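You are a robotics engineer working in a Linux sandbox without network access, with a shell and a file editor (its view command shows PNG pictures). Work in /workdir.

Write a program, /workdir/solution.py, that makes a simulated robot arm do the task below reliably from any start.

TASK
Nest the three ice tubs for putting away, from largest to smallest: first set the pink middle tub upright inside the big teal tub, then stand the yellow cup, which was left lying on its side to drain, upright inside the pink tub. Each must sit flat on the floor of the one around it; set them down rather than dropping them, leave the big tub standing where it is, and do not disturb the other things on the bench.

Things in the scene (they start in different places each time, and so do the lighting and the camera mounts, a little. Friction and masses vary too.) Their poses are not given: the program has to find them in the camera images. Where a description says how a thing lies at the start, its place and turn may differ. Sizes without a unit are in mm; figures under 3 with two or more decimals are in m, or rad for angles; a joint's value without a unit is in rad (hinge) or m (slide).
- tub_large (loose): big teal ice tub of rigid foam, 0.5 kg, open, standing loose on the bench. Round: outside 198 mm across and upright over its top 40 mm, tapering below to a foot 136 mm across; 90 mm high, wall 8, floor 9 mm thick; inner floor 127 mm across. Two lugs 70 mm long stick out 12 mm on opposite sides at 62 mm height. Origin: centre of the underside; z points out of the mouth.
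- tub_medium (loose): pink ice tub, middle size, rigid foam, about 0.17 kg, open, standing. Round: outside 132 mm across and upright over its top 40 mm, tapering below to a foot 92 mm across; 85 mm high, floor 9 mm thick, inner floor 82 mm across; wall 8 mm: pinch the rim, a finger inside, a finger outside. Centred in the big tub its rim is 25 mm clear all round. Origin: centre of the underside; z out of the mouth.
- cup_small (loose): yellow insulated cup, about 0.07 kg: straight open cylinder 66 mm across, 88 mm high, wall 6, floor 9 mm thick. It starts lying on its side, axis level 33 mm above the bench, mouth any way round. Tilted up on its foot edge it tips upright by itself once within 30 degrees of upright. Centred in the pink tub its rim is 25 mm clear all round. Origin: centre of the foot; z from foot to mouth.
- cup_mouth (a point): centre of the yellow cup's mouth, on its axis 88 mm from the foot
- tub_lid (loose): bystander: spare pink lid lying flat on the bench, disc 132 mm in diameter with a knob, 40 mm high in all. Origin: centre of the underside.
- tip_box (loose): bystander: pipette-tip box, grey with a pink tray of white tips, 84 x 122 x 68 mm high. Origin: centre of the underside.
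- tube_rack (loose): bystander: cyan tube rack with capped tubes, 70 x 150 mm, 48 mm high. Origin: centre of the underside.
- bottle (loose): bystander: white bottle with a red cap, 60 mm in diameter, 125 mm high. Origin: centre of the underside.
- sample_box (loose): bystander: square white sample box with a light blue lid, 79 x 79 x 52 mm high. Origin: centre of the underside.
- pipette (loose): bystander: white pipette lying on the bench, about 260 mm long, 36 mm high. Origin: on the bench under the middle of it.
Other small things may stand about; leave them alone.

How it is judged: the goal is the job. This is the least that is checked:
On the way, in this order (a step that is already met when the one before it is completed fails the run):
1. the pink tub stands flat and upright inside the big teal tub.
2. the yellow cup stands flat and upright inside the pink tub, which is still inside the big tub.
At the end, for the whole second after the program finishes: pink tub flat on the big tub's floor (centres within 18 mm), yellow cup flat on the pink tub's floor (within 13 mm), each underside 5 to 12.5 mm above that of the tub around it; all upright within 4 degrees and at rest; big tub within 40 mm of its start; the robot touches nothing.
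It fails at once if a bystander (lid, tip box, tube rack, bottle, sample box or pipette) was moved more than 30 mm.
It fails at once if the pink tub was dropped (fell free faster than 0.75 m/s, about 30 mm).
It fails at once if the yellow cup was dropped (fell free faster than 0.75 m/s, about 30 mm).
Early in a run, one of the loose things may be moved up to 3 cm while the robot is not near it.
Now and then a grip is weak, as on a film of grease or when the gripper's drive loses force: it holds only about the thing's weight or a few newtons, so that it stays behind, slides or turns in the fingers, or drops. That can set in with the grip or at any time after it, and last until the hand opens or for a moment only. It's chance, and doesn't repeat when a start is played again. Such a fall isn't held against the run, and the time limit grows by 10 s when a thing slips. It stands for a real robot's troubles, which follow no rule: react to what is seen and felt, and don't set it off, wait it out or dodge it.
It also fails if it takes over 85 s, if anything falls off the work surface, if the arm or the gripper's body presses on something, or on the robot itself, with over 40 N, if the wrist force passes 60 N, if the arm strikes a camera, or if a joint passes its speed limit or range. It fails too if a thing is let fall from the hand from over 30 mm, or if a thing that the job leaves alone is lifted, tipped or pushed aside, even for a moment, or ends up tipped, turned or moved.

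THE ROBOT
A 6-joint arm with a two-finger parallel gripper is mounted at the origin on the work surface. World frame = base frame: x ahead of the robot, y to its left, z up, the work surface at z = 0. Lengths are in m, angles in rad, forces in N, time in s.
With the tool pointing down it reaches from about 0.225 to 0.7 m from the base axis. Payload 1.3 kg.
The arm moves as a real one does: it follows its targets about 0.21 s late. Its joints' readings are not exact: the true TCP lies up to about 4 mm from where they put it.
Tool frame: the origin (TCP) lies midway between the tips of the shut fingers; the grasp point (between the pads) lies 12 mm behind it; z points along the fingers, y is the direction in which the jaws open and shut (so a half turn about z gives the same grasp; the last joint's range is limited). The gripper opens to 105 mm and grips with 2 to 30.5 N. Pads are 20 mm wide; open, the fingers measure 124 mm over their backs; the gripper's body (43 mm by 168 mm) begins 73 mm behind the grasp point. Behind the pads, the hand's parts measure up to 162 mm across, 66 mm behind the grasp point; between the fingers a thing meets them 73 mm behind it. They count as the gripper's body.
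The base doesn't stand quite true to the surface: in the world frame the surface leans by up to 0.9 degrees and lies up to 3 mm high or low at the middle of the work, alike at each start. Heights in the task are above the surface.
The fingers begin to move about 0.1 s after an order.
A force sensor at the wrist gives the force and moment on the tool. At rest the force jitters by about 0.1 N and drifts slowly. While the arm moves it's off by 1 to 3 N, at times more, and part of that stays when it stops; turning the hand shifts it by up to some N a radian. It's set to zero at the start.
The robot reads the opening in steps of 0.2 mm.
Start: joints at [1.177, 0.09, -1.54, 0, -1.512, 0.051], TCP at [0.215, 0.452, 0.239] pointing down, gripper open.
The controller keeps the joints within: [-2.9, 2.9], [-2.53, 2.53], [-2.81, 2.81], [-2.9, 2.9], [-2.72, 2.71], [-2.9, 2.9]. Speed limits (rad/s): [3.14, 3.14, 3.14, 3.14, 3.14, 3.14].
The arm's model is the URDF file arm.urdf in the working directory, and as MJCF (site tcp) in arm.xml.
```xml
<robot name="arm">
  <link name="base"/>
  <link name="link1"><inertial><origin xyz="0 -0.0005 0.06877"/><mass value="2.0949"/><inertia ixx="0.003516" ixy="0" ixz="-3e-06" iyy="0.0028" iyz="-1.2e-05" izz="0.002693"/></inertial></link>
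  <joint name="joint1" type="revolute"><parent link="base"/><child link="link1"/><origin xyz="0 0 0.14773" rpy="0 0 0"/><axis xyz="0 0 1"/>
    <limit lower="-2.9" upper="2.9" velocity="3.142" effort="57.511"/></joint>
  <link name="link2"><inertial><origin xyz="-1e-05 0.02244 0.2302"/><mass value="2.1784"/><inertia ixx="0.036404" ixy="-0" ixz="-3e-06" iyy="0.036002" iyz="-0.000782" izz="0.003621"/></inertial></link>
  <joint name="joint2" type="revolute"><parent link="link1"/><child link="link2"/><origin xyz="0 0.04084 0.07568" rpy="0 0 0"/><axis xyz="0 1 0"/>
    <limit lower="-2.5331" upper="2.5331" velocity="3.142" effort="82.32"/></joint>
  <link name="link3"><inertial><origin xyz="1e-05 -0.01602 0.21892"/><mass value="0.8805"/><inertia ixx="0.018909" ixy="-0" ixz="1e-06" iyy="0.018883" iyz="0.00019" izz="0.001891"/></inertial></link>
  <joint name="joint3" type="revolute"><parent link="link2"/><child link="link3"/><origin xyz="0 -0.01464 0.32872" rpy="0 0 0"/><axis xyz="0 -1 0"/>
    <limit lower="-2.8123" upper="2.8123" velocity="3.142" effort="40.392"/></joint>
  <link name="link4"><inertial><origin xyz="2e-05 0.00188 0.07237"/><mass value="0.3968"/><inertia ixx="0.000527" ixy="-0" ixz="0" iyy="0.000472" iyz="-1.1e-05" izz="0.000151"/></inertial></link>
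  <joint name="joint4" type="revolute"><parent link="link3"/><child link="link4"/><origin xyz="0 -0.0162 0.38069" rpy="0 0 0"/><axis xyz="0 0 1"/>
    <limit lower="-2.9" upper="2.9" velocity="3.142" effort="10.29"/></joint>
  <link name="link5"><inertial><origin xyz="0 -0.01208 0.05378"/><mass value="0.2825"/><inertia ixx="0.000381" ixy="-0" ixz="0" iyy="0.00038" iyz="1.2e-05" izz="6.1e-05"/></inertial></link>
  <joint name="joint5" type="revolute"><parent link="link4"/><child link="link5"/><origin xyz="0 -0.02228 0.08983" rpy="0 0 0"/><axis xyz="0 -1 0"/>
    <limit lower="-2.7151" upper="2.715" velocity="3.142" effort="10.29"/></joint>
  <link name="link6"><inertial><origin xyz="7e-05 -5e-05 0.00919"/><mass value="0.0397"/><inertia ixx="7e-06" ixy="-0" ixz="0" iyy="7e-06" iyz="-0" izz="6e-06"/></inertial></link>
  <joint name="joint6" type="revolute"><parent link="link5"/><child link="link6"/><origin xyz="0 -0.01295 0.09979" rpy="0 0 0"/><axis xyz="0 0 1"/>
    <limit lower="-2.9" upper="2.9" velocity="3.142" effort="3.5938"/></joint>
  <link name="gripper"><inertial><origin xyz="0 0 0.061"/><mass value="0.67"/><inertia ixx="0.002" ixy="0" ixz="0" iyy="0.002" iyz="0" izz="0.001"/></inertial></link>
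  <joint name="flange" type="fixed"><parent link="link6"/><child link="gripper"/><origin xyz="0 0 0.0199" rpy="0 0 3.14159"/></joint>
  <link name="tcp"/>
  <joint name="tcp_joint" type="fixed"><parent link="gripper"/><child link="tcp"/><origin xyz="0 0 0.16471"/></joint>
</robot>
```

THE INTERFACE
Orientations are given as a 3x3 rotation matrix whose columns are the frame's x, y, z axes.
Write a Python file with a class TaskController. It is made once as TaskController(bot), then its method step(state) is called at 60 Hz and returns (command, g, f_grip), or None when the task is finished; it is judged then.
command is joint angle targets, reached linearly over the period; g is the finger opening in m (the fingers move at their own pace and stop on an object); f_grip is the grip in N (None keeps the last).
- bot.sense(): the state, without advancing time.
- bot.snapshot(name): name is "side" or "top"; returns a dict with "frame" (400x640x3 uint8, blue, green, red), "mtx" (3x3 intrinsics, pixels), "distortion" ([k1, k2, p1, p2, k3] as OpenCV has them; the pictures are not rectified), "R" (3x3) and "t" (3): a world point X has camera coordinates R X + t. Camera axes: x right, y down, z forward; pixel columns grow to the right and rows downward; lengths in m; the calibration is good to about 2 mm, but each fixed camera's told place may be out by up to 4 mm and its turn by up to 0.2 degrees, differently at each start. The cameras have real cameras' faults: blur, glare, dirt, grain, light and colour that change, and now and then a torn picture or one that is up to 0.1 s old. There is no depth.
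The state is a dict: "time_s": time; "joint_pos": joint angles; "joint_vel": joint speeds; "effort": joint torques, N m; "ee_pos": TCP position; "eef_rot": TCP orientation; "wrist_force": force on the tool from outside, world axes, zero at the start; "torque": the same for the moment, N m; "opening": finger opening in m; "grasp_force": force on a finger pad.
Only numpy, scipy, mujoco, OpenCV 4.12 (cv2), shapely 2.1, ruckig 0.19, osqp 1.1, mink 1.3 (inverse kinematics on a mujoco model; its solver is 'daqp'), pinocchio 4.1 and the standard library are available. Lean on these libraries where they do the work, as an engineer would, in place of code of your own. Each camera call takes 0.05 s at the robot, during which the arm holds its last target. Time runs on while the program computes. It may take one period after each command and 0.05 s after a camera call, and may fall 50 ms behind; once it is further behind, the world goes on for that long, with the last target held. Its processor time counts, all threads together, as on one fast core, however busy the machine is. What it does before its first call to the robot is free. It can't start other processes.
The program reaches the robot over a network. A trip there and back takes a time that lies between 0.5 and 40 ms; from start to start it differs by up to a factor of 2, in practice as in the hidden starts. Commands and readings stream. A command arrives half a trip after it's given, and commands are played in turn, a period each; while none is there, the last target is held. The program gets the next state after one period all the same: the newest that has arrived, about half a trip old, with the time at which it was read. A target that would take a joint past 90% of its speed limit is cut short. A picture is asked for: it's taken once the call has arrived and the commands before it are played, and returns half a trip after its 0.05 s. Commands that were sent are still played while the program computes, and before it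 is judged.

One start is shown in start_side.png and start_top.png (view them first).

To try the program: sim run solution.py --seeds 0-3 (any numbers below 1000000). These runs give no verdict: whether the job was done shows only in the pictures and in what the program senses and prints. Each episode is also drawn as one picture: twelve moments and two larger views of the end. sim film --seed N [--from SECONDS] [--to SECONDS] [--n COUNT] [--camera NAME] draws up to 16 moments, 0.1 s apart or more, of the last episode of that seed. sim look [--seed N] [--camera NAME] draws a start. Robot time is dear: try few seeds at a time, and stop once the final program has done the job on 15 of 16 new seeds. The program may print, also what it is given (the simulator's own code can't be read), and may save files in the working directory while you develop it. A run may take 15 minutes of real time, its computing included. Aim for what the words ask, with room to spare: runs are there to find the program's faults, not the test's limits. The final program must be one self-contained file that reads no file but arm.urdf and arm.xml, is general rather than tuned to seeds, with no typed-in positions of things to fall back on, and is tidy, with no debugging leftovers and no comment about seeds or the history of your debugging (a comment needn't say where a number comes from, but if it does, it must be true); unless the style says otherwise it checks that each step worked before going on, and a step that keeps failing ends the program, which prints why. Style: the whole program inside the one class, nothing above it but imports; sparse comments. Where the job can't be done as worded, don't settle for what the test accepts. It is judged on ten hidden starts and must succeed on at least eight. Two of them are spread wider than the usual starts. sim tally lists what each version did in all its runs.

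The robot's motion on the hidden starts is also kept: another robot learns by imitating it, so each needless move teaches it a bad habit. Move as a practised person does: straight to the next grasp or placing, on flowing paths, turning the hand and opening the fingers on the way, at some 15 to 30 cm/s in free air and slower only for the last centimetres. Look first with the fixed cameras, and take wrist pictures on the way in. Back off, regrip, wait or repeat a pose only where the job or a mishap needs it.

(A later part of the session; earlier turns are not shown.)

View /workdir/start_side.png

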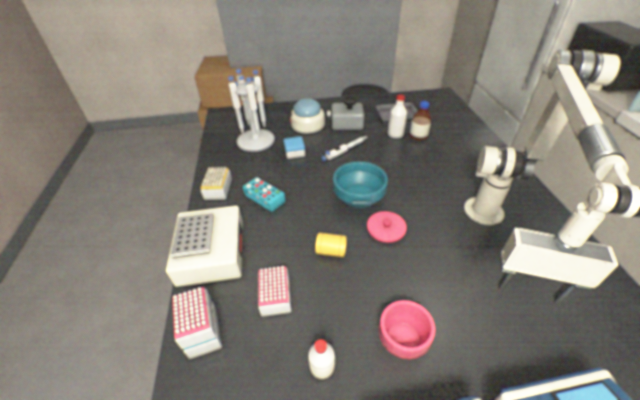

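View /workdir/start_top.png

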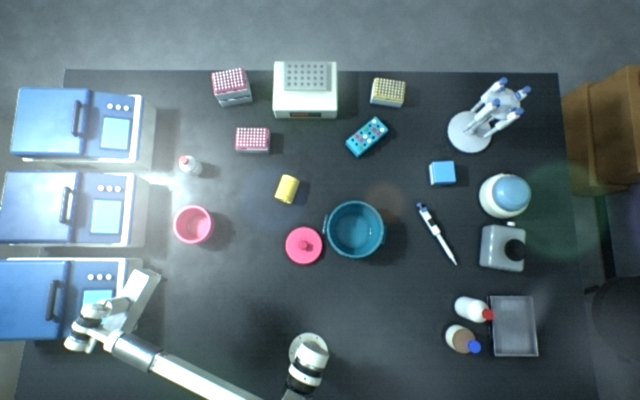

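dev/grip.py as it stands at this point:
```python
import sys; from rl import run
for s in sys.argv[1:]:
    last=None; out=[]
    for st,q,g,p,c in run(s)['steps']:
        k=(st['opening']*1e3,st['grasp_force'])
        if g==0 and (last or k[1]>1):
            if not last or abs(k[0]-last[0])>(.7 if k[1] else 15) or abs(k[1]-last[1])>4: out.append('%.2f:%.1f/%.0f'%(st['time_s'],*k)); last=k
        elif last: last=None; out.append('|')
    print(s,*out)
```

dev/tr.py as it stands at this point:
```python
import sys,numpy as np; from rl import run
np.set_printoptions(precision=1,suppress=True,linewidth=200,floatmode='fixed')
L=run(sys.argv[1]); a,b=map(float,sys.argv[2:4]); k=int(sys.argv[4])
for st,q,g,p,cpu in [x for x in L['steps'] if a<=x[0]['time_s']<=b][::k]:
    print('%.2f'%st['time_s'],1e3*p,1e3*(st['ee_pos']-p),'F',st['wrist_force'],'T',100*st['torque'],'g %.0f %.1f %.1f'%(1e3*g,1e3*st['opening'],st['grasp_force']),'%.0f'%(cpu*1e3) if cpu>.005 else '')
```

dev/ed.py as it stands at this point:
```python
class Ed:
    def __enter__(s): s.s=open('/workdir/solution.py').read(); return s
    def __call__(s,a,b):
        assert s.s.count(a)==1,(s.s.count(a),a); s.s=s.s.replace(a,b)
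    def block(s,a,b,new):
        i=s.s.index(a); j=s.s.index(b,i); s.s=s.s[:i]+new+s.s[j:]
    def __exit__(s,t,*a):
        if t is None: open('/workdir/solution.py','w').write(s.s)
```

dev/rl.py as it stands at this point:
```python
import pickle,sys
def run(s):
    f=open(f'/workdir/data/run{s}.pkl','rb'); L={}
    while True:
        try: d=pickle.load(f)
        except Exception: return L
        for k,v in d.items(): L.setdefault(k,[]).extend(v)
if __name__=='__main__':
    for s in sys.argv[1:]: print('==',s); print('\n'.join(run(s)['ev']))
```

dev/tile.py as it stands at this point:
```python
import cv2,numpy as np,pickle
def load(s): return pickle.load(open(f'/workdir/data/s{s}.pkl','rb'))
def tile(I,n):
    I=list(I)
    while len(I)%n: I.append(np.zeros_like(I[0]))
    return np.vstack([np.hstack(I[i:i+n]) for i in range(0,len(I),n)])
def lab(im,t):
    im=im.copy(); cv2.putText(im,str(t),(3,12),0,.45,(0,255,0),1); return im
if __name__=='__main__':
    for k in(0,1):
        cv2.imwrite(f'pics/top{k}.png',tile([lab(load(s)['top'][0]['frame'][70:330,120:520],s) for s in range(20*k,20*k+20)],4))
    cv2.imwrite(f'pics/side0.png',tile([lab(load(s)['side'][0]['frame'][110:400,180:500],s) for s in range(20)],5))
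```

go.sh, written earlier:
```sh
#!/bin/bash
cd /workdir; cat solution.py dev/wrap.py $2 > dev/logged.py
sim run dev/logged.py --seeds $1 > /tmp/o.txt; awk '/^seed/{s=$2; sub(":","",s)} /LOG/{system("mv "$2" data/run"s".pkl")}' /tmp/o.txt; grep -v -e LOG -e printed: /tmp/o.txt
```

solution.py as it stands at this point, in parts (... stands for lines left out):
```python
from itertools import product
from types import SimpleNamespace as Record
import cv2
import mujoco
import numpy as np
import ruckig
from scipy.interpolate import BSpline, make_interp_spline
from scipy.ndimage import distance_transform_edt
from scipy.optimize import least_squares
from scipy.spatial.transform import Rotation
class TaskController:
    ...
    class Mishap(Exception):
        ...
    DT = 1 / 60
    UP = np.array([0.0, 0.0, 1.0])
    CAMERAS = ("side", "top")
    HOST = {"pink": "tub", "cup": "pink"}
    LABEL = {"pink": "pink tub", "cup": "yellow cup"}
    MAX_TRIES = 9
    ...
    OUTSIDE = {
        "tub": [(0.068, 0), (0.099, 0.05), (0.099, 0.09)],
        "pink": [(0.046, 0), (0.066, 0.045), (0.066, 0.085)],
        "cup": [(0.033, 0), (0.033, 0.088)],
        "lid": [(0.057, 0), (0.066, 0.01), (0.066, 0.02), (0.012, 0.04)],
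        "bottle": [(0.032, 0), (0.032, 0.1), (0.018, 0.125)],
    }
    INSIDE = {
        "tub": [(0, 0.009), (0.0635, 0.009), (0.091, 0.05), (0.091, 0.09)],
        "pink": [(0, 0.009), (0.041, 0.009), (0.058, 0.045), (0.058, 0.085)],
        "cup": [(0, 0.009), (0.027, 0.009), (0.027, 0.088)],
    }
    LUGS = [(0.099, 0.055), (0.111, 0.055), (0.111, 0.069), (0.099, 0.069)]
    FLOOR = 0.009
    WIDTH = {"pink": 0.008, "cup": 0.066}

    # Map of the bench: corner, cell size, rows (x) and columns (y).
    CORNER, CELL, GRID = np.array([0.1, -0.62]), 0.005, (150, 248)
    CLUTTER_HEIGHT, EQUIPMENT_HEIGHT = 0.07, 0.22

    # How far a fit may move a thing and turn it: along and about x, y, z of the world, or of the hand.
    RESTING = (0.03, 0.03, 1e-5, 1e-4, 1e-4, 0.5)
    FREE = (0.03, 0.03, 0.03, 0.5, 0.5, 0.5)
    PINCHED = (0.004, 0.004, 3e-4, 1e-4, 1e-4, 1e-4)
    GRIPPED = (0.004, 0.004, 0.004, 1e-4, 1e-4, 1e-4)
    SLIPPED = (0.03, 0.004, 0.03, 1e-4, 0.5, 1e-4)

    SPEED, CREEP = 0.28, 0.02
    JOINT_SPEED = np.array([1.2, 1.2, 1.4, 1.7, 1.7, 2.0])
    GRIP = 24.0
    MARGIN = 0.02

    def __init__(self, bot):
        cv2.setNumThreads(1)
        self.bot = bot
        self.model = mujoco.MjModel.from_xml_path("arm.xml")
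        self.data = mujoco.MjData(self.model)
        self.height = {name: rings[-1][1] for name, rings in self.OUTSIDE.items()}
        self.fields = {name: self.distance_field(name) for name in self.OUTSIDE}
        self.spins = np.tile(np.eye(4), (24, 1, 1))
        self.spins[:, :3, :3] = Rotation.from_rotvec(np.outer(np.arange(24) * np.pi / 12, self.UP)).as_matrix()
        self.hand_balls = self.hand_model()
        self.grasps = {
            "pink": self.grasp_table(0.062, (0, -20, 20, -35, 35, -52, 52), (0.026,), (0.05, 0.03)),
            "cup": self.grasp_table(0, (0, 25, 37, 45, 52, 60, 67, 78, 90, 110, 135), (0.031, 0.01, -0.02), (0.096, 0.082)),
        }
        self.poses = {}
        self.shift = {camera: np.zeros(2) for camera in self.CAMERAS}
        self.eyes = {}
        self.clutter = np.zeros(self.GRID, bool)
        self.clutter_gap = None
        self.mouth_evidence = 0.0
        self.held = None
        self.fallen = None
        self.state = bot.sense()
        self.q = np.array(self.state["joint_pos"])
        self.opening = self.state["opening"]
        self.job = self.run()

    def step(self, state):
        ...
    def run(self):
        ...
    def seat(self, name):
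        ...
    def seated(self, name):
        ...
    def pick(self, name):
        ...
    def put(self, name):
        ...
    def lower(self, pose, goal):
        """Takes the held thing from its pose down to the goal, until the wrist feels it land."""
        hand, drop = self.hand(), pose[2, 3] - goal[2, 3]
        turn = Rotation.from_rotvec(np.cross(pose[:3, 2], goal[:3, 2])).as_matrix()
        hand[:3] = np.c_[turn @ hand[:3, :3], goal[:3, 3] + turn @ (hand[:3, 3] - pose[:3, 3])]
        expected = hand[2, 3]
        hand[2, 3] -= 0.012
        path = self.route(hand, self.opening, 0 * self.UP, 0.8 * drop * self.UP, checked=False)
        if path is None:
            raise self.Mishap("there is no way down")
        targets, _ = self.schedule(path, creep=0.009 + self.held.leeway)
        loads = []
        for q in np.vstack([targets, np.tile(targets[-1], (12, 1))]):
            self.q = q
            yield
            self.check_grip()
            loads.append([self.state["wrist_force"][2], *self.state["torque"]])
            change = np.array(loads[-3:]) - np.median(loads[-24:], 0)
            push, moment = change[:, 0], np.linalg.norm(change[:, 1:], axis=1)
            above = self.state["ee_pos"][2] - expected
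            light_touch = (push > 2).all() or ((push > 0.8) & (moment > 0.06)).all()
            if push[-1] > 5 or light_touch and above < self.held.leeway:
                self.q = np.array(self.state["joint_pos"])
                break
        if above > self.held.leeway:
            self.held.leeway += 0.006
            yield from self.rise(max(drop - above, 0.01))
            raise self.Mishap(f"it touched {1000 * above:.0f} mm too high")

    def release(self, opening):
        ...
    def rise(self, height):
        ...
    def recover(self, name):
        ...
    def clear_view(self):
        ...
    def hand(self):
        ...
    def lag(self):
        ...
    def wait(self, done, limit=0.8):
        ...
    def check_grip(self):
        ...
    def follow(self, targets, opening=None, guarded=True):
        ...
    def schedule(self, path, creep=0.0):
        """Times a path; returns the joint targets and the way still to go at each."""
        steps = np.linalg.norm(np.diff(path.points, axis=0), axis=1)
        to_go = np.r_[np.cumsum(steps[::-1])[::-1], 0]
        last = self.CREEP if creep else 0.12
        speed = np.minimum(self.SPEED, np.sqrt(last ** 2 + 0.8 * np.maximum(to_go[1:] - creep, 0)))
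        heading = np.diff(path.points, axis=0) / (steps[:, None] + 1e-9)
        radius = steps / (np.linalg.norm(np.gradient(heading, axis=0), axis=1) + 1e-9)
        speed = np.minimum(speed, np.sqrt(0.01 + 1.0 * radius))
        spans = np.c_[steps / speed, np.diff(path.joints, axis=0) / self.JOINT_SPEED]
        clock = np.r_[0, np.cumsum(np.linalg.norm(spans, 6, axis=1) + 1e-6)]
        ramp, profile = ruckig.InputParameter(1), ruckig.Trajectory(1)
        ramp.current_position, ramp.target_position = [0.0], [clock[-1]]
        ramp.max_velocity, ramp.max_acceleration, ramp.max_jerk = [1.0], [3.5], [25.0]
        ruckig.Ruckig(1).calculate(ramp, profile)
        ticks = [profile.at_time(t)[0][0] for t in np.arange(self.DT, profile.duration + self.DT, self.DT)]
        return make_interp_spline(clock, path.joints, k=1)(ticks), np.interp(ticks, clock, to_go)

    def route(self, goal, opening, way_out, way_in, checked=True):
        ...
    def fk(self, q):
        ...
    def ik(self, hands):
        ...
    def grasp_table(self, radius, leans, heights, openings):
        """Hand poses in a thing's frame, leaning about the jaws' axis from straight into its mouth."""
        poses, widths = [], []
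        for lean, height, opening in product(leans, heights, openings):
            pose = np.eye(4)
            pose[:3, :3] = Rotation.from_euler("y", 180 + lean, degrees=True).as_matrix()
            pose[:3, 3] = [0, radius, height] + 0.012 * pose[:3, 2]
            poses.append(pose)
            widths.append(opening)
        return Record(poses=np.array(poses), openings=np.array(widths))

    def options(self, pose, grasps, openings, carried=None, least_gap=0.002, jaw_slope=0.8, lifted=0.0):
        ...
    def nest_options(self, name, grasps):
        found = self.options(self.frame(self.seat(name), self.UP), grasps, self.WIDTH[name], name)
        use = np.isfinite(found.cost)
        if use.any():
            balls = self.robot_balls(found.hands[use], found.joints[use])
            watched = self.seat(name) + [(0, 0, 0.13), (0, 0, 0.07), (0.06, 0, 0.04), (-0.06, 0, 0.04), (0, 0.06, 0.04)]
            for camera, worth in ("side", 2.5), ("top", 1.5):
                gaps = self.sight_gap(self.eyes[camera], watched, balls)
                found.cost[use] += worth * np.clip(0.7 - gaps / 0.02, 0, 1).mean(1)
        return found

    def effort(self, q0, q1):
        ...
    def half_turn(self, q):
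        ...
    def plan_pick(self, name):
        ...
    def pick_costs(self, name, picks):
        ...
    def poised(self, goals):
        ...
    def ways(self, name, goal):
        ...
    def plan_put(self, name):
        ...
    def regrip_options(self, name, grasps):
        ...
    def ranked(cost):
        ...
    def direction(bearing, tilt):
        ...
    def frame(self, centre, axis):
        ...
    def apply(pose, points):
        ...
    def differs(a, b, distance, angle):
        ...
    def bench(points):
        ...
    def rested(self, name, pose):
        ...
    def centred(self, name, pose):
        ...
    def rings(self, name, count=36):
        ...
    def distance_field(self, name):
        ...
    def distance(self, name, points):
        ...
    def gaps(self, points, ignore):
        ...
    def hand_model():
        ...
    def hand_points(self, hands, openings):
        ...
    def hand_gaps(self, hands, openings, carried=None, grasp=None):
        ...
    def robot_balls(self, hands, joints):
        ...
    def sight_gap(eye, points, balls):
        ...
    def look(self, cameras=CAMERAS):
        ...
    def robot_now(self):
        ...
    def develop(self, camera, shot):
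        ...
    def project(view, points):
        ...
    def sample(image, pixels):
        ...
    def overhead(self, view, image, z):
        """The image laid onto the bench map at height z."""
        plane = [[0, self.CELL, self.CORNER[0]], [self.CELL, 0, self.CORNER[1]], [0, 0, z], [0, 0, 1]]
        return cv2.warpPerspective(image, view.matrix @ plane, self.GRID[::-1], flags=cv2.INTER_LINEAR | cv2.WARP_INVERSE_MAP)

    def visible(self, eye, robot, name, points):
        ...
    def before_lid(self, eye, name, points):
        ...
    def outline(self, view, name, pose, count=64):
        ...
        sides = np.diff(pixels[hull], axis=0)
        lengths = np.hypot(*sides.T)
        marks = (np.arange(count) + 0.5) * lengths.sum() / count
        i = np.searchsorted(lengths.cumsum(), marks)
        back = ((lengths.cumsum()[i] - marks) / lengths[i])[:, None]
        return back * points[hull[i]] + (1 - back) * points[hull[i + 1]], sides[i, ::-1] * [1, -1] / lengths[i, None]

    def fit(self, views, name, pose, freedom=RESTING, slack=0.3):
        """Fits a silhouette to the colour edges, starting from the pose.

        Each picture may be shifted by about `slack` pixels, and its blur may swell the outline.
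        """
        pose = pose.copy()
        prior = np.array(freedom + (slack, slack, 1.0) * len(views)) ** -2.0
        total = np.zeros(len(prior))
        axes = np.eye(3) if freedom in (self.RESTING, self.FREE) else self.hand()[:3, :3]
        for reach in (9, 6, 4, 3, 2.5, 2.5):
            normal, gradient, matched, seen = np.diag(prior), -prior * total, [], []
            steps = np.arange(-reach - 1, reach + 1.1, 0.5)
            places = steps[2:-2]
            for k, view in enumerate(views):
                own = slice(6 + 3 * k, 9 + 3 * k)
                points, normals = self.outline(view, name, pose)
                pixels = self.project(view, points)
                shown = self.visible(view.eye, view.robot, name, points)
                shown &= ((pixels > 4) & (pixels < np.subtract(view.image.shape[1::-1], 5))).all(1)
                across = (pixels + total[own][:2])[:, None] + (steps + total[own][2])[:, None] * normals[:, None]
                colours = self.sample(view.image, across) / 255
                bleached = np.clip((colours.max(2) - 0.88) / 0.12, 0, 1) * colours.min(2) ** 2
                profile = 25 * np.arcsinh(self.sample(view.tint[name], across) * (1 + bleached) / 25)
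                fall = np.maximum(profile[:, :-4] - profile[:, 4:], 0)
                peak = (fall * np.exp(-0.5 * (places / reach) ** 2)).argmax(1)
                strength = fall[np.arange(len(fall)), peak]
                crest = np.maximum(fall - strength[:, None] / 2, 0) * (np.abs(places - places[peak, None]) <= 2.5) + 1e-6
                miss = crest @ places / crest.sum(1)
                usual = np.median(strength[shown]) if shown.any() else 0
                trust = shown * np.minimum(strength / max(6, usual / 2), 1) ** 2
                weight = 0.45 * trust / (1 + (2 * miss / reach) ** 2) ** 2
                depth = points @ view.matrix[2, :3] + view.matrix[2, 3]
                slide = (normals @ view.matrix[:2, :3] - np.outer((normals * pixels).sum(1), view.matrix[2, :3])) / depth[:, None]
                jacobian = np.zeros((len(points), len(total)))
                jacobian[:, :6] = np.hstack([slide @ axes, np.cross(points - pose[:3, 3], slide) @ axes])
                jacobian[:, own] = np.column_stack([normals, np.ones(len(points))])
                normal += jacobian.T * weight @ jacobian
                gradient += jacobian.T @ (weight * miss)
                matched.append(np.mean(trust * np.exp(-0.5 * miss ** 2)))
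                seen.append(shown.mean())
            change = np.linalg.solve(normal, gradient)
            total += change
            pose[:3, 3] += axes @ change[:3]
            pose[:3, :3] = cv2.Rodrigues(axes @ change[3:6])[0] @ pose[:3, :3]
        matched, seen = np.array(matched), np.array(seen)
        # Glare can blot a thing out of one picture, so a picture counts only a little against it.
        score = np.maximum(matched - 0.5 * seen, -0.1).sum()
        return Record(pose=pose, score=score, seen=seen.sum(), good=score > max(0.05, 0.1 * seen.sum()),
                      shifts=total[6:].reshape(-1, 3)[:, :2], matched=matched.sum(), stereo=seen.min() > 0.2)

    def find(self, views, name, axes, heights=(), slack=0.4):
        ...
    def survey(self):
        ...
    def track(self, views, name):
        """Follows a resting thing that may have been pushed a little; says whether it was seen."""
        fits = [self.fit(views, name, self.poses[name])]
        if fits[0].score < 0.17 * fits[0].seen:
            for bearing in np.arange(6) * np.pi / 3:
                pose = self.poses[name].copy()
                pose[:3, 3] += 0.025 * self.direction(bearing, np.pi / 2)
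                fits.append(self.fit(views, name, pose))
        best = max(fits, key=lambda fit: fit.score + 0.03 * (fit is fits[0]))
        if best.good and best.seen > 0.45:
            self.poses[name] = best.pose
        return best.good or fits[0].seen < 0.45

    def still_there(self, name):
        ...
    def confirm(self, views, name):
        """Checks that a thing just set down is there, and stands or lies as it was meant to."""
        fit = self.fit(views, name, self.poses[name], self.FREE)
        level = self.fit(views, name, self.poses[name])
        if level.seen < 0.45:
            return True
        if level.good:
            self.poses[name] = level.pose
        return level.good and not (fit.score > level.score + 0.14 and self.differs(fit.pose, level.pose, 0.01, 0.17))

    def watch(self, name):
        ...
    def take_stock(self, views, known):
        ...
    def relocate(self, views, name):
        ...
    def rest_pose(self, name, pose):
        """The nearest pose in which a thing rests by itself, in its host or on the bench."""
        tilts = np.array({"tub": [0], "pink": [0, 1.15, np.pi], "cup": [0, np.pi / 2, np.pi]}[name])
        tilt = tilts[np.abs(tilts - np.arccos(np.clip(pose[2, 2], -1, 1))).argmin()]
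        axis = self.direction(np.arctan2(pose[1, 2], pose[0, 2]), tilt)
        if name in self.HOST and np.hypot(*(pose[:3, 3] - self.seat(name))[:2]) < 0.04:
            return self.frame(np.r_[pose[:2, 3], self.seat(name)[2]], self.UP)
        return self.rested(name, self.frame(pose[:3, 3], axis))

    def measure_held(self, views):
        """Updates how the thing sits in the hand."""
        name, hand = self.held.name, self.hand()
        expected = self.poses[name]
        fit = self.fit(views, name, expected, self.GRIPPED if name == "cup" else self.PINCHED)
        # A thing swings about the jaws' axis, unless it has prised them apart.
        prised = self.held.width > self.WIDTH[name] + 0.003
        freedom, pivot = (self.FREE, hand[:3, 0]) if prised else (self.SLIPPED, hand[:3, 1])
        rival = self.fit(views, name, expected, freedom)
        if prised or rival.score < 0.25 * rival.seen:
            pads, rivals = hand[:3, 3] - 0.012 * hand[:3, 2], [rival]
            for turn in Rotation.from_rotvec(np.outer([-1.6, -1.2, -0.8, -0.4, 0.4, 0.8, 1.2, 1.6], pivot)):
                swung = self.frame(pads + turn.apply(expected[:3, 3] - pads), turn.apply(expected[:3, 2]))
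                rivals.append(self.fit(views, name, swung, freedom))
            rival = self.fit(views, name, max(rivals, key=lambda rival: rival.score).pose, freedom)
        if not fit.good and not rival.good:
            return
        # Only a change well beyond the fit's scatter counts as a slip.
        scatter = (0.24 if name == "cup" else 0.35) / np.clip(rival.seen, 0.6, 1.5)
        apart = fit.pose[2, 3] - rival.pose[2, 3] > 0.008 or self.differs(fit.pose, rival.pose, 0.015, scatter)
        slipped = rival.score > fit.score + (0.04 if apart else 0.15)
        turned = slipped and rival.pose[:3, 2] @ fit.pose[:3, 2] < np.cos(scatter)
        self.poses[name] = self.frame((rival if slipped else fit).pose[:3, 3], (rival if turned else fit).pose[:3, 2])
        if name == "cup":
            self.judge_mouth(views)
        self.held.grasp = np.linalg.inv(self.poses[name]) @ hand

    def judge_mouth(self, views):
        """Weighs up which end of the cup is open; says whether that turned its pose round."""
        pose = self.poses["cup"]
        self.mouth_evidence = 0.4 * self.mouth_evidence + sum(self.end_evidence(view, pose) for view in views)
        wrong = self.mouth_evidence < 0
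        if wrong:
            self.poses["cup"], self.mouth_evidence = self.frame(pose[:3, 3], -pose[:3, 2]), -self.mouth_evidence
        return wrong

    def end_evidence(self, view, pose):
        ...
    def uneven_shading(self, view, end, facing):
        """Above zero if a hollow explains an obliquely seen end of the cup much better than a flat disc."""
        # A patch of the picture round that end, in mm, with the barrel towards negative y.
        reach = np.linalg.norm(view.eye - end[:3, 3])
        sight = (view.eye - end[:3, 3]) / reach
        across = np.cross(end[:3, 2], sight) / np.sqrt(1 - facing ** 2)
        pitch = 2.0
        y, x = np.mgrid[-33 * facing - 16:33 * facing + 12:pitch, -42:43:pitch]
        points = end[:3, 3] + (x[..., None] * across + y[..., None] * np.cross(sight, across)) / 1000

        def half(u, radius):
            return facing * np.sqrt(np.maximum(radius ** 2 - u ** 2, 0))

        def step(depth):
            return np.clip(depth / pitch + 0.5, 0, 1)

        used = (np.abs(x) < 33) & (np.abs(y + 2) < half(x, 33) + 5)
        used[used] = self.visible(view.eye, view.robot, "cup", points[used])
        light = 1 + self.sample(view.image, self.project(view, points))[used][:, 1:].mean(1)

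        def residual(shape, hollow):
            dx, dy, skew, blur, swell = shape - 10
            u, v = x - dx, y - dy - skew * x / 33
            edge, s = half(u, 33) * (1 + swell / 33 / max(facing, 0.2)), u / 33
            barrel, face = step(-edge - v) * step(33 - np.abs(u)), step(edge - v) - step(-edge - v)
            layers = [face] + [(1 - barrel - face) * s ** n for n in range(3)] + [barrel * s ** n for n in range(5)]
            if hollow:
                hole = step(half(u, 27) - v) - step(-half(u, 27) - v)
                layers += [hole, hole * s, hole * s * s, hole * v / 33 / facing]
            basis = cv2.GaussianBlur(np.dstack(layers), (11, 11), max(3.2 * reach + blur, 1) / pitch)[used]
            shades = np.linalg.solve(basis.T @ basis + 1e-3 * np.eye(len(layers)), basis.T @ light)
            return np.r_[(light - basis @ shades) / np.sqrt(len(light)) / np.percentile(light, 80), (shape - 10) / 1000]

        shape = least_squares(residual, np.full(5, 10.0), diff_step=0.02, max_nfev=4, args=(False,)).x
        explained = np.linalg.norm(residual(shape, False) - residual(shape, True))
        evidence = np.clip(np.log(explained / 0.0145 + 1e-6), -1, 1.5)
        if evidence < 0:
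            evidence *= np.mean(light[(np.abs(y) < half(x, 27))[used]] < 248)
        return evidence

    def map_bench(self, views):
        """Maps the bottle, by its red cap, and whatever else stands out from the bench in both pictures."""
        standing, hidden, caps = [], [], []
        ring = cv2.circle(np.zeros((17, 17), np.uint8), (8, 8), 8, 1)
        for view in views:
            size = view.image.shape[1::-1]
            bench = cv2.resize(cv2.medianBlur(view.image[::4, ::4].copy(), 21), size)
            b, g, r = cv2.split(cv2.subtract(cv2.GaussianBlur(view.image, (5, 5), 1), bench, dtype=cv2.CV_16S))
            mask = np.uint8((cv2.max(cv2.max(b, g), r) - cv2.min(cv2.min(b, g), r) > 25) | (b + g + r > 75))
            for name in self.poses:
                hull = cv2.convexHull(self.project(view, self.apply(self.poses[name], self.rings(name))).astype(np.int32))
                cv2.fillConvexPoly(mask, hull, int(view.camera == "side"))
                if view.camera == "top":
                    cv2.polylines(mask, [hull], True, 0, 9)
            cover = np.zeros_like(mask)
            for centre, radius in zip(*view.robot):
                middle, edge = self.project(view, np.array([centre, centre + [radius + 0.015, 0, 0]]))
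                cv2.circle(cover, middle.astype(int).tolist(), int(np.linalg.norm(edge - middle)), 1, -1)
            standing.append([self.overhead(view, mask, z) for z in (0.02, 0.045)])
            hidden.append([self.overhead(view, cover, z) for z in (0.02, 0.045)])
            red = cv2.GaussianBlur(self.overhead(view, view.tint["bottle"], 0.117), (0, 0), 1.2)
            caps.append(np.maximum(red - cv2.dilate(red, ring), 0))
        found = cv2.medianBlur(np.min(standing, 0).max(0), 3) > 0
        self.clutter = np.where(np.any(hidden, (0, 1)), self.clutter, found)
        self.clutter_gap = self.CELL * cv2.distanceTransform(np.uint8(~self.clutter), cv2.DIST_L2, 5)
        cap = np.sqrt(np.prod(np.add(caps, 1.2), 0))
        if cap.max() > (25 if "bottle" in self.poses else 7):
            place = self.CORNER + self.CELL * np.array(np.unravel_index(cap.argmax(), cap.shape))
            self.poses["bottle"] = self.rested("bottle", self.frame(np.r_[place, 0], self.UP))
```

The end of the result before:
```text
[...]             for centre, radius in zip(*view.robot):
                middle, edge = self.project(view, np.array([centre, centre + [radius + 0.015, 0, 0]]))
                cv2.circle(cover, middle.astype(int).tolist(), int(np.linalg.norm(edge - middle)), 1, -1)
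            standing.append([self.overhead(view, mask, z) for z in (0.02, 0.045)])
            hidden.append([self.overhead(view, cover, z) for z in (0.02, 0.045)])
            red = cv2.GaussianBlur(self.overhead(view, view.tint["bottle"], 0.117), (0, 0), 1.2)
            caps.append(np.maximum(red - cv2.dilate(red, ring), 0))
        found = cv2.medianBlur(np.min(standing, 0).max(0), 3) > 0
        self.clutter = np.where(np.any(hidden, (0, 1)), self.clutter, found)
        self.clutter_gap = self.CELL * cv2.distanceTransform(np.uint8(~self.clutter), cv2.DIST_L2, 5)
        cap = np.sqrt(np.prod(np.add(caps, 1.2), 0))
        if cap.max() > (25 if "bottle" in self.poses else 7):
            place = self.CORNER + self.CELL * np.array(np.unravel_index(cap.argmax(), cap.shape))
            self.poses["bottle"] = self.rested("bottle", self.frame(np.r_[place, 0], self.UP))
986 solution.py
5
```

```bash
cd /workdir; python dev/grip.py 25 34 0 14 35 36 38; python dev/tr.py 25 7.3 7.95 2;  python dev/tr.py 34 8.5 9.1 2
```

```text
25 2.77:9.2/22 2.78:8.2/24 4.55:7.9/20 4.60:7.9/24 | 10.70:64.8/24 12.60:64.8/30 12.70:65.1/3 12.82:81.6/0 13.07:66.6/0 13.15:48.3/0 13.22:33.1/0 13.28:17.9/0 | 16.08:66.4/18 16.10:66.2/24 |
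34 4.59:9.2/22 4.61:8.1/23 7.73:7.9/18 7.78:7.9/24 | 11.53:64.8/24 14.43:64.6/30 14.53:65.0/1 14.65:81.6/0 14.90:66.6/0 14.98:48.3/0 15.05:33.1/0 15.12:17.9/0 | 16.84:64.8/24 17.04:64.8/18 17.06:64.8/10 17.07:64.8/6 17.34:60.2/0 17.38:45.0/0 17.41:29.8/0 17.46:11.0/0 | 19.55:64.8/24 |
0 2.91:9.2/24 2.92:8.2/24 | 11.18:64.8/24 12.39:64.8/30 12.49:65.0/3 12.53:68.4/0 12.54:71.0/0 12.56:73.9/0 12.61:81.6/0 12.62:82.9/0 12.64:83.8/0 12.66:84.5/0 12.69:85.3/0 12.76:84.2/0 12.78:82.2/0 12.79:79.6/0 12.81:76.7/0 12.82:73.6/0 12.84:70.1/0 12.86:66.6/0 12.88:63.1/0 12.96:44.5/0 13.03:29.5/0 13.09:14.3/0 | 15.28:65.0/24 |
14 4.65:7.9/24 | 12.29:64.8/24 12.49:64.8/18 12.51:64.8/10 12.53:64.8/6 12.76:63.5/1 12.78:59.1/3 12.79:54.4/3 12.81:49.8/3 12.82:46.1/3 12.88:24.3/0 12.93:8.6/0 13.54:27.1/0 13.62:45.8/0 13.79:30.6/0 13.88:12.1/0 | 16.48:64.8/24 |
35 3.55:12.3/2 3.57:8.8/0 3.58:7.9/24 | 12.21:64.8/24 13.43:64.6/30 13.53:65.0/1 13.54:66.2/0 13.56:68.4/0 13.57:71.0/0 13.59:73.9/0 13.61:77.0/0 13.62:79.8/0 13.91:63.1/0 13.99:44.5/0 14.06:29.5/0 14.12:14.3/0 | 16.98:64.8/24 |
36 3.78:9.9/23 3.80:8.6/23 3.82:8.1/28 4.95:8.2/2 5.03:20.3/0 5.32:4.4/0 | 8.53:8.8/2 8.54:7.9/23 | 15.35:64.8/24 |
38 4.80:13.4/19 4.82:11.0/21 4.83:8.1/23 4.85:8.8/24 4.88:7.9/24 | 11.81:65.0/24 13.06:65.0/30 13.16:65.3/4 13.18:66.6/0 13.19:68.6/0 13.21:71.2/0 13.22:74.1/0 13.57:55.8/0 13.64:40.8/0 13.71:25.6/0 13.78:10.4/0 | 16.88:65.0/24 17.07:64.8/14 17.11:64.8/8 17.24:64.8/24 |
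7.30 [ 492.9 -416.8   71.3] [ 0.2 -0.1  5.3] F [ 0.4  0.7 -1.7] T [-8.4 11.9 -0.6] g 0 7.9 24.0 
7.33 [ 492.9 -416.8   70.6] [ 0.2 -0.1  5.2] F [ 0.3  0.9 -1.9] T [-9.1 12.2 -0.5] g 0 7.9 24.0 
7.37 [ 492.9 -416.8   70.0] [ 0.2 -0.1  5.1] F [-0.1  0.9 -1.8] T [-8.6 11.7 -0.5] g 0 7.9 24.0 
7.40 [ 492.9 -416.8   69.3] [ 0.2 -0.2  5.0] F [-0.0  0.5 -2.0] T [-8.4 12.1 -1.0] g 0 7.9 24.0 
7.43 [ 492.9 -416.8   68.6] [ 0.1 -0.2  4.9] F [-0.2  0.6 -1.8] T [-8.8 11.6 -1.6] g 0 7.9 24.0 
7.47 [ 492.9 -416.8   68.0] [ 0.1 -0.1  4.8] F [-0.2  0.7 -1.7] T [-9.1 11.0 -1.0] g 0 7.9 24.0 
7.50 [ 492.9 -416.8   67.3] [ 0.2 -0.3  5.3] F [-0.8  1.3  2.4] T [12.0 25.3  1.0] g 0 7.9 24.0 
7.53 [ 493.2 -417.2   72.6] [ 0.1 -0.1 -0.0] F [-1.1  1.5  2.8] T [19.3 29.3  1.5] g 18 7.9 24.0 
7.57 [ 493.2 -417.2   72.6] [ 0.4 -0.3 -0.0] F [-0.6  1.3  2.7] T [18.7 25.6  2.4] g 18 7.9 24.0 
7.60 [ 493.2 -417.2   72.6] [ 0.5 -0.4 -0.0] F [-0.8  1.3  3.1] T [20.8 27.9  2.2] g 18 7.9 24.0 
7.63 [ 493.2 -417.2   72.6] [ 0.6 -0.4 -0.1] F [-0.1  0.8  0.6] T [-1.7  1.4 -1.5] g 18 8.2 0.0 
7.67 [ 493.2 -417.2   72.6] [ 0.6 -0.4 -0.3] F [-0.1  0.9 -0.2] T [-1.0  2.6 -1.7] g 18 11.5 0.0 
7.70 [ 493.2 -417.2   72.6] [ 0.6 -0.4 -0.4] F [0.1 0.6 0.1] T [-1.6  0.4 -1.0] g 18 14.8 0.0 158
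8.50 [460.1 173.7  67.1] [0.2 0.1 5.1] F [-0.2  0.1 -1.5] T [ 4.8  9.5 -0.1] g 0 7.9 24.0 
8.53 [460.1 173.7  66.4] [0.2 0.1 4.9] F [ 0.0  0.1 -1.4] T [ 4.7 10.5  0.1] g 0 7.9 24.0 
8.57 [460.1 173.7  65.8] [0.2 0.1 4.9] F [-0.3  0.0 -1.9] T [ 5.4  9.2 -0.4] g 0 7.9 24.0 
8.60 [460.1 173.7  65.1] [0.2 0.1 4.8] F [-0.1  0.1 -2.0] T [ 5.6  9.3 -0.5] g 0 7.9 24.0 
8.63 [460.1 173.7  64.4] [0.2 0.1 4.8] F [-0.5  0.3 -1.0] T [1.3 9.1 0.0] g 0 7.9 24.0 
8.67 [460.1 173.7  63.8] [0.4 0.2 5.1] F [-0.9  0.3  2.0] T [-16.2  16.6  -5.3] g 0 7.9 24.0 
8.70 [460.6 173.9  68.8] [ 0.1  0.1 -0.1] F [-1.6  0.3  4.1] T [-30.5  27.9  -8.6] g 18 7.9 24.0 
8.73 [460.6 173.9  68.8] [ 0.4  0.2 -0.1] F [-1.4  0.4  5.4] T [-37.8  35.4  -9.7] g 18 7.9 24.0 
8.77 [460.6 173.9  68.8] [ 0.5  0.2 -0.1] F [-1.7 -0.2  6.0] T [-43.4  39.4 -10.5] g 18 7.9 24.0 
8.80 [460.6 173.9  68.8] [ 0.6  0.4 -0.2] F [0.1 1.2 1.1] T [ 7.6 -0.8 -0.8] g 18 8.2 0.1 
8.83 [460.6 173.9  68.8] [ 0.5  0.3 -0.6] F [-0.3 -0.0 -0.3] T [-1.3  3.3 -0.6] g 18 11.5 0.0 
8.87 [460.6 173.9  68.8] [ 0.5  0.3 -0.7] F [ 0.2 -0.1  0.0] T [-0.2  0.1  0.1] g 18 14.8 0.0 122
```

```bash
cd /workdir/dev; python - <<'E'
from ed import Ed
with Ed() as r:
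    r("""    WIDTH = {"pink": 0.008, "cup": 0.066}
""","""    WIDTH = {"pink": 0.008, "cup": 0.066}
    REST_TILTS = {"tub": (0,), "pink": (0, 1.15, np.pi), "cup": (0, np.pi / 2, np.pi)}
""")
    r("""np.array({"tub": [0], "pink": [0, 1.15, np.pi], "cup": [0, np.pi / 2, np.pi]}[name])""","np.array(self.REST_TILTS[name])")
    r("    MARGIN = 0.02\n","    PAD_SETBACK = 0.012\n    MARGIN = 0.02\n")
    r("+ 0.012 * pose[:3, 2]","+ self.PAD_SETBACK * pose[:3, 2]"); r("- 0.012 * hand[:3, 2]","- self.PAD_SETBACK * hand[:3, 2]")
    r("1e-4, 0.5, 1e-4)\n","1e-4, 0.5, 1e-4)\n    ENOUGH_OUTLINE = 0.45\n")
    r.s=r.s.replace("seen > 0.45","seen > self.ENOUGH_OUTLINE").replace("seen < 0.45","seen < self.ENOUGH_OUTLINE")
    r("110, 135), (0.031","110, 135),\n                                    (0.031")
    r("""        hand[2, 3] -= 0.012
""","""        hand[2, 3] -= 0.012  # room to feel for a floor that lies lower than expected
""")
    r("""            watched = self.seat(name) + [(0, 0, 0.13), (0, 0, 0.07), (0.06, 0, 0.04), (-0.06, 0, 0.04), (0, 0.06, 0.04)]
""","""            # The cameras should see the hovering thing and the rim below it.
            hover, rim = [(0, 0, 0.13), (0, 0, 0.07)], [(0.06, 0, 0.04), (-0.06, 0, 0.04), (0, 0.06, 0.04)]
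            watched = self.seat(name) + np.array(hover + rim)
""")
    r("""        return cv2.warpPerspective(image, view.matrix @ plane, self.GRID[::-1], flags=cv2.INTER_LINEAR | cv2.WARP_INVERSE_MAP)""",
"""        flags = cv2.INTER_LINEAR | cv2.WARP_INVERSE_MAP
        return cv2.warpPerspective(image, view.matrix @ plane, self.GRID[::-1], flags=flags)""")
    r("    def fit(self,",'''    def edges(self, view, name, pixels, normals, reach):
        """How far out along each normal the thing's colour falls away, and how sharply."""
        steps = np.arange(-reach - 1, reach + 1.1, 0.5)
        across = pixels[:, None] + steps[:, None] * normals[:, None]
        colours = self.sample(view.image, across) / 255
        bleached = np.clip((colours.max(2) - 0.88) / 0.12, 0, 1) * colours.min(2) ** 2
        profile = 25 * np.arcsinh(self.sample(view.tint[name], across) * (1 + bleached) / 25)
        places, fall = steps[2:-2], np.maximum(profile[:, :-4] - profile[:, 4:], 0)
        peak = (fall * np.exp(-0.5 * (places / reach) ** 2)).argmax(1)
        strength = fall[np.arange(len(fall)), peak]
        crest = np.maximum(fall - strength[:, None] / 2, 0) * (np.abs(places - places[peak, None]) <= 2.5) + 1e-6
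        return crest @ places / crest.sum(1), strength

    def fit(self,''')
    r("            steps = np.arange(-reach - 1, reach + 1.1, 0.5)\n            places = steps[2:-2]\n","")
    r.block("                across = (pixels + total","                usual =","                miss, strength = self.edges(view, name, pixels + shift + swell * normals, normals, reach)\n")
    r("                points, normals = self.outline(view, name, pose)\n","                shift, swell = total[own][:2], total[own][2]\n                points, normals = self.outline(view, name, pose)\n")
    r("""slide = (normals @ view.matrix[:2, :3] - np.outer((normals * pixels).sum(1), view.matrix[2, :3])) / depth[:, None]""","""slide = np.column_stack([normals, -(normals * pixels).sum(1)]) @ view.matrix[:, :3] / depth[:, None]""")
    r("; says whether that turned its pose round.",", and turns its pose round if need be.")
    r("        wrong = self.mouth_evidence < 0\n        if wrong:","        if self.mouth_evidence < 0:"); r("        return wrong\n","")
    r("""            for name in self.poses:
                hull = cv2.convexHull(self.project(view, self.apply(self.poses[name], self.rings(name))).astype(np.int32))""","""            # Known things are no clutter, but from the side they may hide some.
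            for name, pose in self.poses.items():
                hull = cv2.convexHull(self.project(view, self.apply(pose, self.rings(name))).astype(np.int32))""")
    r("shape - 10\n","shape - origin\n"); r("        pitch = 2.0\n","        pitch, origin = 2.0, np.full(5, 10.0)\n"); r("residual, np.full(5, 10.0),","residual, origin,")
    r("""            return np.r_[(light - basis @ shades) / np.sqrt(len(light)) / np.percentile(light, 80), (shape - 10) / 1000]
""","""            error = (light - basis @ shades) / np.sqrt(len(light)) / np.percentile(light, 80)
            return np.r_[error, (shape - origin) / 1000]
""")
    r("0.01 + 1.0 * radius","0.01 + radius")
E
cat > early.py <<'E'

_Logged=TaskController
class TaskController(_Logged):
    done=()
    def lower(s,a,b):
        if s.held.name not in s.done: s.done+=(s.held.name,); b=b.copy(); b[2,3]-=.022
        yield from super().lower(a,b)
E
cd ..; awk 'length>120' solution.py; bash dev/go.sh 30 dev/early.py;  python dev/rl.py 30 | grep -e lower -e touch -e slip
```

```text
seed 30: ran (26.75 s, 0.58 s of it while the program computed)
  peaks (forces smoothed over 0.04 s; joint_speed as a share of its limit): {'wrist_N': 17.91, 'joint_speed': 0.33}
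    7.9 s, pink tub: it touched 22 mm too high
    21.2 s, yellow cup: it touched 24 mm too high
    Done: all three are nested.
    offsets [-0.4 -2.3] [ 3.1 -5.6] mouth 5.3
seed 30 drawn, picture: /workdir/pics/film_75_30.png
1 run
6.11   fit pink slip  d [ 1.7 -1.5  5.5] ang 1.0 score 0.57 seen 1.36 True
6.11 lower [  -0.6    1.2 -116.1] turn 0 q [-0.7  0.1 -1.7 -0.  -1.3  0.4]
8.24   fit pink slip  d [0.6 1.7 3. ] ang 0.2 score 0.56 seen 1.34 True
9.39   fit pink slip  d [0.3 2.1 5.2] ang 0.0 score 0.59 seen 1.41 True
9.39 lower [  0.3   0.6 -94.2] turn 0 q [-0.7  0.1 -1.7 -0.  -1.3  0.1]
11.12 touch above 0.7 [ 364.9 -339.2   68.8]
19.48   fit cup slip  d [-1.3 -2.  -1.9] ang 2.6 score 0.54 seen 1.31 True
19.48 lower [   0.    -0.7 -110.2] turn 0 q [-1.   0.1 -1.8  0.9 -1.3  1.3]
21.51   fit cup slip  d [-1.1 -1.5 -3. ] ang 2.7 score 0.54 seen 1.31 True
22.61   fit cup slip  d [-0.3 -0.7  2. ] ang 2.3 score 0.56 seen 1.34 True
22.61 lower [ -0.3   0.8 -90.9] turn 0 q [-1.   0.1 -1.8  0.9 -1.3  1.3]
24.27 touch above 2.8 [ 420.3 -295.5   90.3]
```

```bash
cd /workdir; sim run solution.py --seeds 2000-2003; sim run solution.py --seeds 2004-2007
cat > dev/fin.py <<'E'
import sys,glob; from tile import *
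I=[];J=[]
for s in sys.argv[1:]:
    im=cv2.imread(sorted(glob.glob(f'/workdir/pics/film_*_{s}.png'))[-1])
    for v in im[675:,:600],im[675:,600:]:
        b,g,r=cv2.split(v.astype(np.float32)); y=cv2.GaussianBlur(np.maximum(np.minimum(r,g)-b-20,0),(0,0),7)*cv2.GaussianBlur(np.maximum(r-g-40,0),(0,0),14); i,j=np.unravel_index(y.argmax(),y.shape)
        I.append(lab(cv2.resize(cv2.getRectSubPix(v,(90,90),(float(j),float(i))),(360,360),interpolation=2),s))
    a,b=im[:225,:300],im[450:675,900:]; J+=[lab(x[40:215,70:270],s) for x in(a,b,cv2.convertScaleAbs(cv2.absdiff(a,b),alpha=4))]
cv2.imwrite('/workdir/pics/f.png',tile(I,4)); cv2.imwrite('/workdir/pics/g.png',cv2.resize(tile(J,6),None,fx=1.3,fy=1.3))
E
python dev/fin.py {2000..2007}
```

View /workdir/pics/f.png

View /workdir/pics/g.png

```text
seed 2000: ran (18.39 s, 0.53 s of it while the program computed)
  peaks (forces smoothed over 0.04 s; joint_speed as a share of its limit): {'wrist_N': 6.6, 'joint_speed': 0.58}
  printed:
    Done: all three are nested.
seed 2001: ran (17.72 s, 0.53 s of it while the program computed)
  peaks (forces smoothed over 0.04 s; joint_speed as a share of its limit): {'wrist_N': 6.22, 'joint_speed': 0.45}
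  printed:
    Done: all three are nested.
seed 2002: ran (16.97 s, 0.58 s of it while the program computed)
  peaks (forces smoothed over 0.04 s; joint_speed as a share of its limit): {'wrist_N': 5.68, 'joint_speed': 0.63}
  printed:
    Done: all three are nested.
seed 2003: ran (18.26 s, 0.59 s of it while the program computed)
  peaks (forces smoothed over 0.04 s; joint_speed as a share of its limit): {'wrist_N': 7.32, 'joint_speed': 0.64}
  printed:
    Done: all three are nested.
seed 2000 drawn, picture: /workdir/pics/film_79_2000.png
seed 2001 drawn, picture: /workdir/pics/film_79_2001.png
seed 2002 drawn, picture: /workdir/pics/film_79_2002.png
seed 2003 drawn, picture: /workdir/pics/film_79_2003.png
4 run
seed 2004: ran (16.74 s, 0.58 s of it while the program computed)
  peaks (forces smoothed over 0.04 s; joint_speed as a share of its limit): {'wrist_N': 5.05, 'joint_speed': 0.35}
  printed:
    Done: all three are nested.
seed 2005: ran (16.8 s, 0.53 s of it while the program computed)
  peaks (forces smoothed over 0.04 s; joint_speed as a share of its limit): {'wrist_N': 7.86, 'joint_speed': 0.64}
  printed:
    Done: all three are nested.
seed 2006: ran (27.11 s, 1.06 s of it while the program computed)
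  peaks (forces smoothed over 0.04 s; joint_speed as a share of its limit): {'wrist_N': 8.23, 'joint_speed': 0.53}
  printed:
    14.5 s, yellow cup: it is held foot up
    Done: all three are nested.
seed 2007: ran (20.46 s, 0.6 s of it while the program computed)
  peaks (forces smoothed over 0.04 s; joint_speed as a share of its limit): {'wrist_N': 6.86, 'joint_speed': 0.48}
  printed:
    Done: all three are nested.
seed 2004 drawn, picture: /workdir/pics/film_83_2004.png
seed 2005 drawn, picture: /workdir/pics/film_83_2005.png
seed 2006 drawn, picture: /workdir/pics/film_83_2006.png
seed 2007 drawn, picture: /workdir/pics/film_83_2007.png
4 run
```

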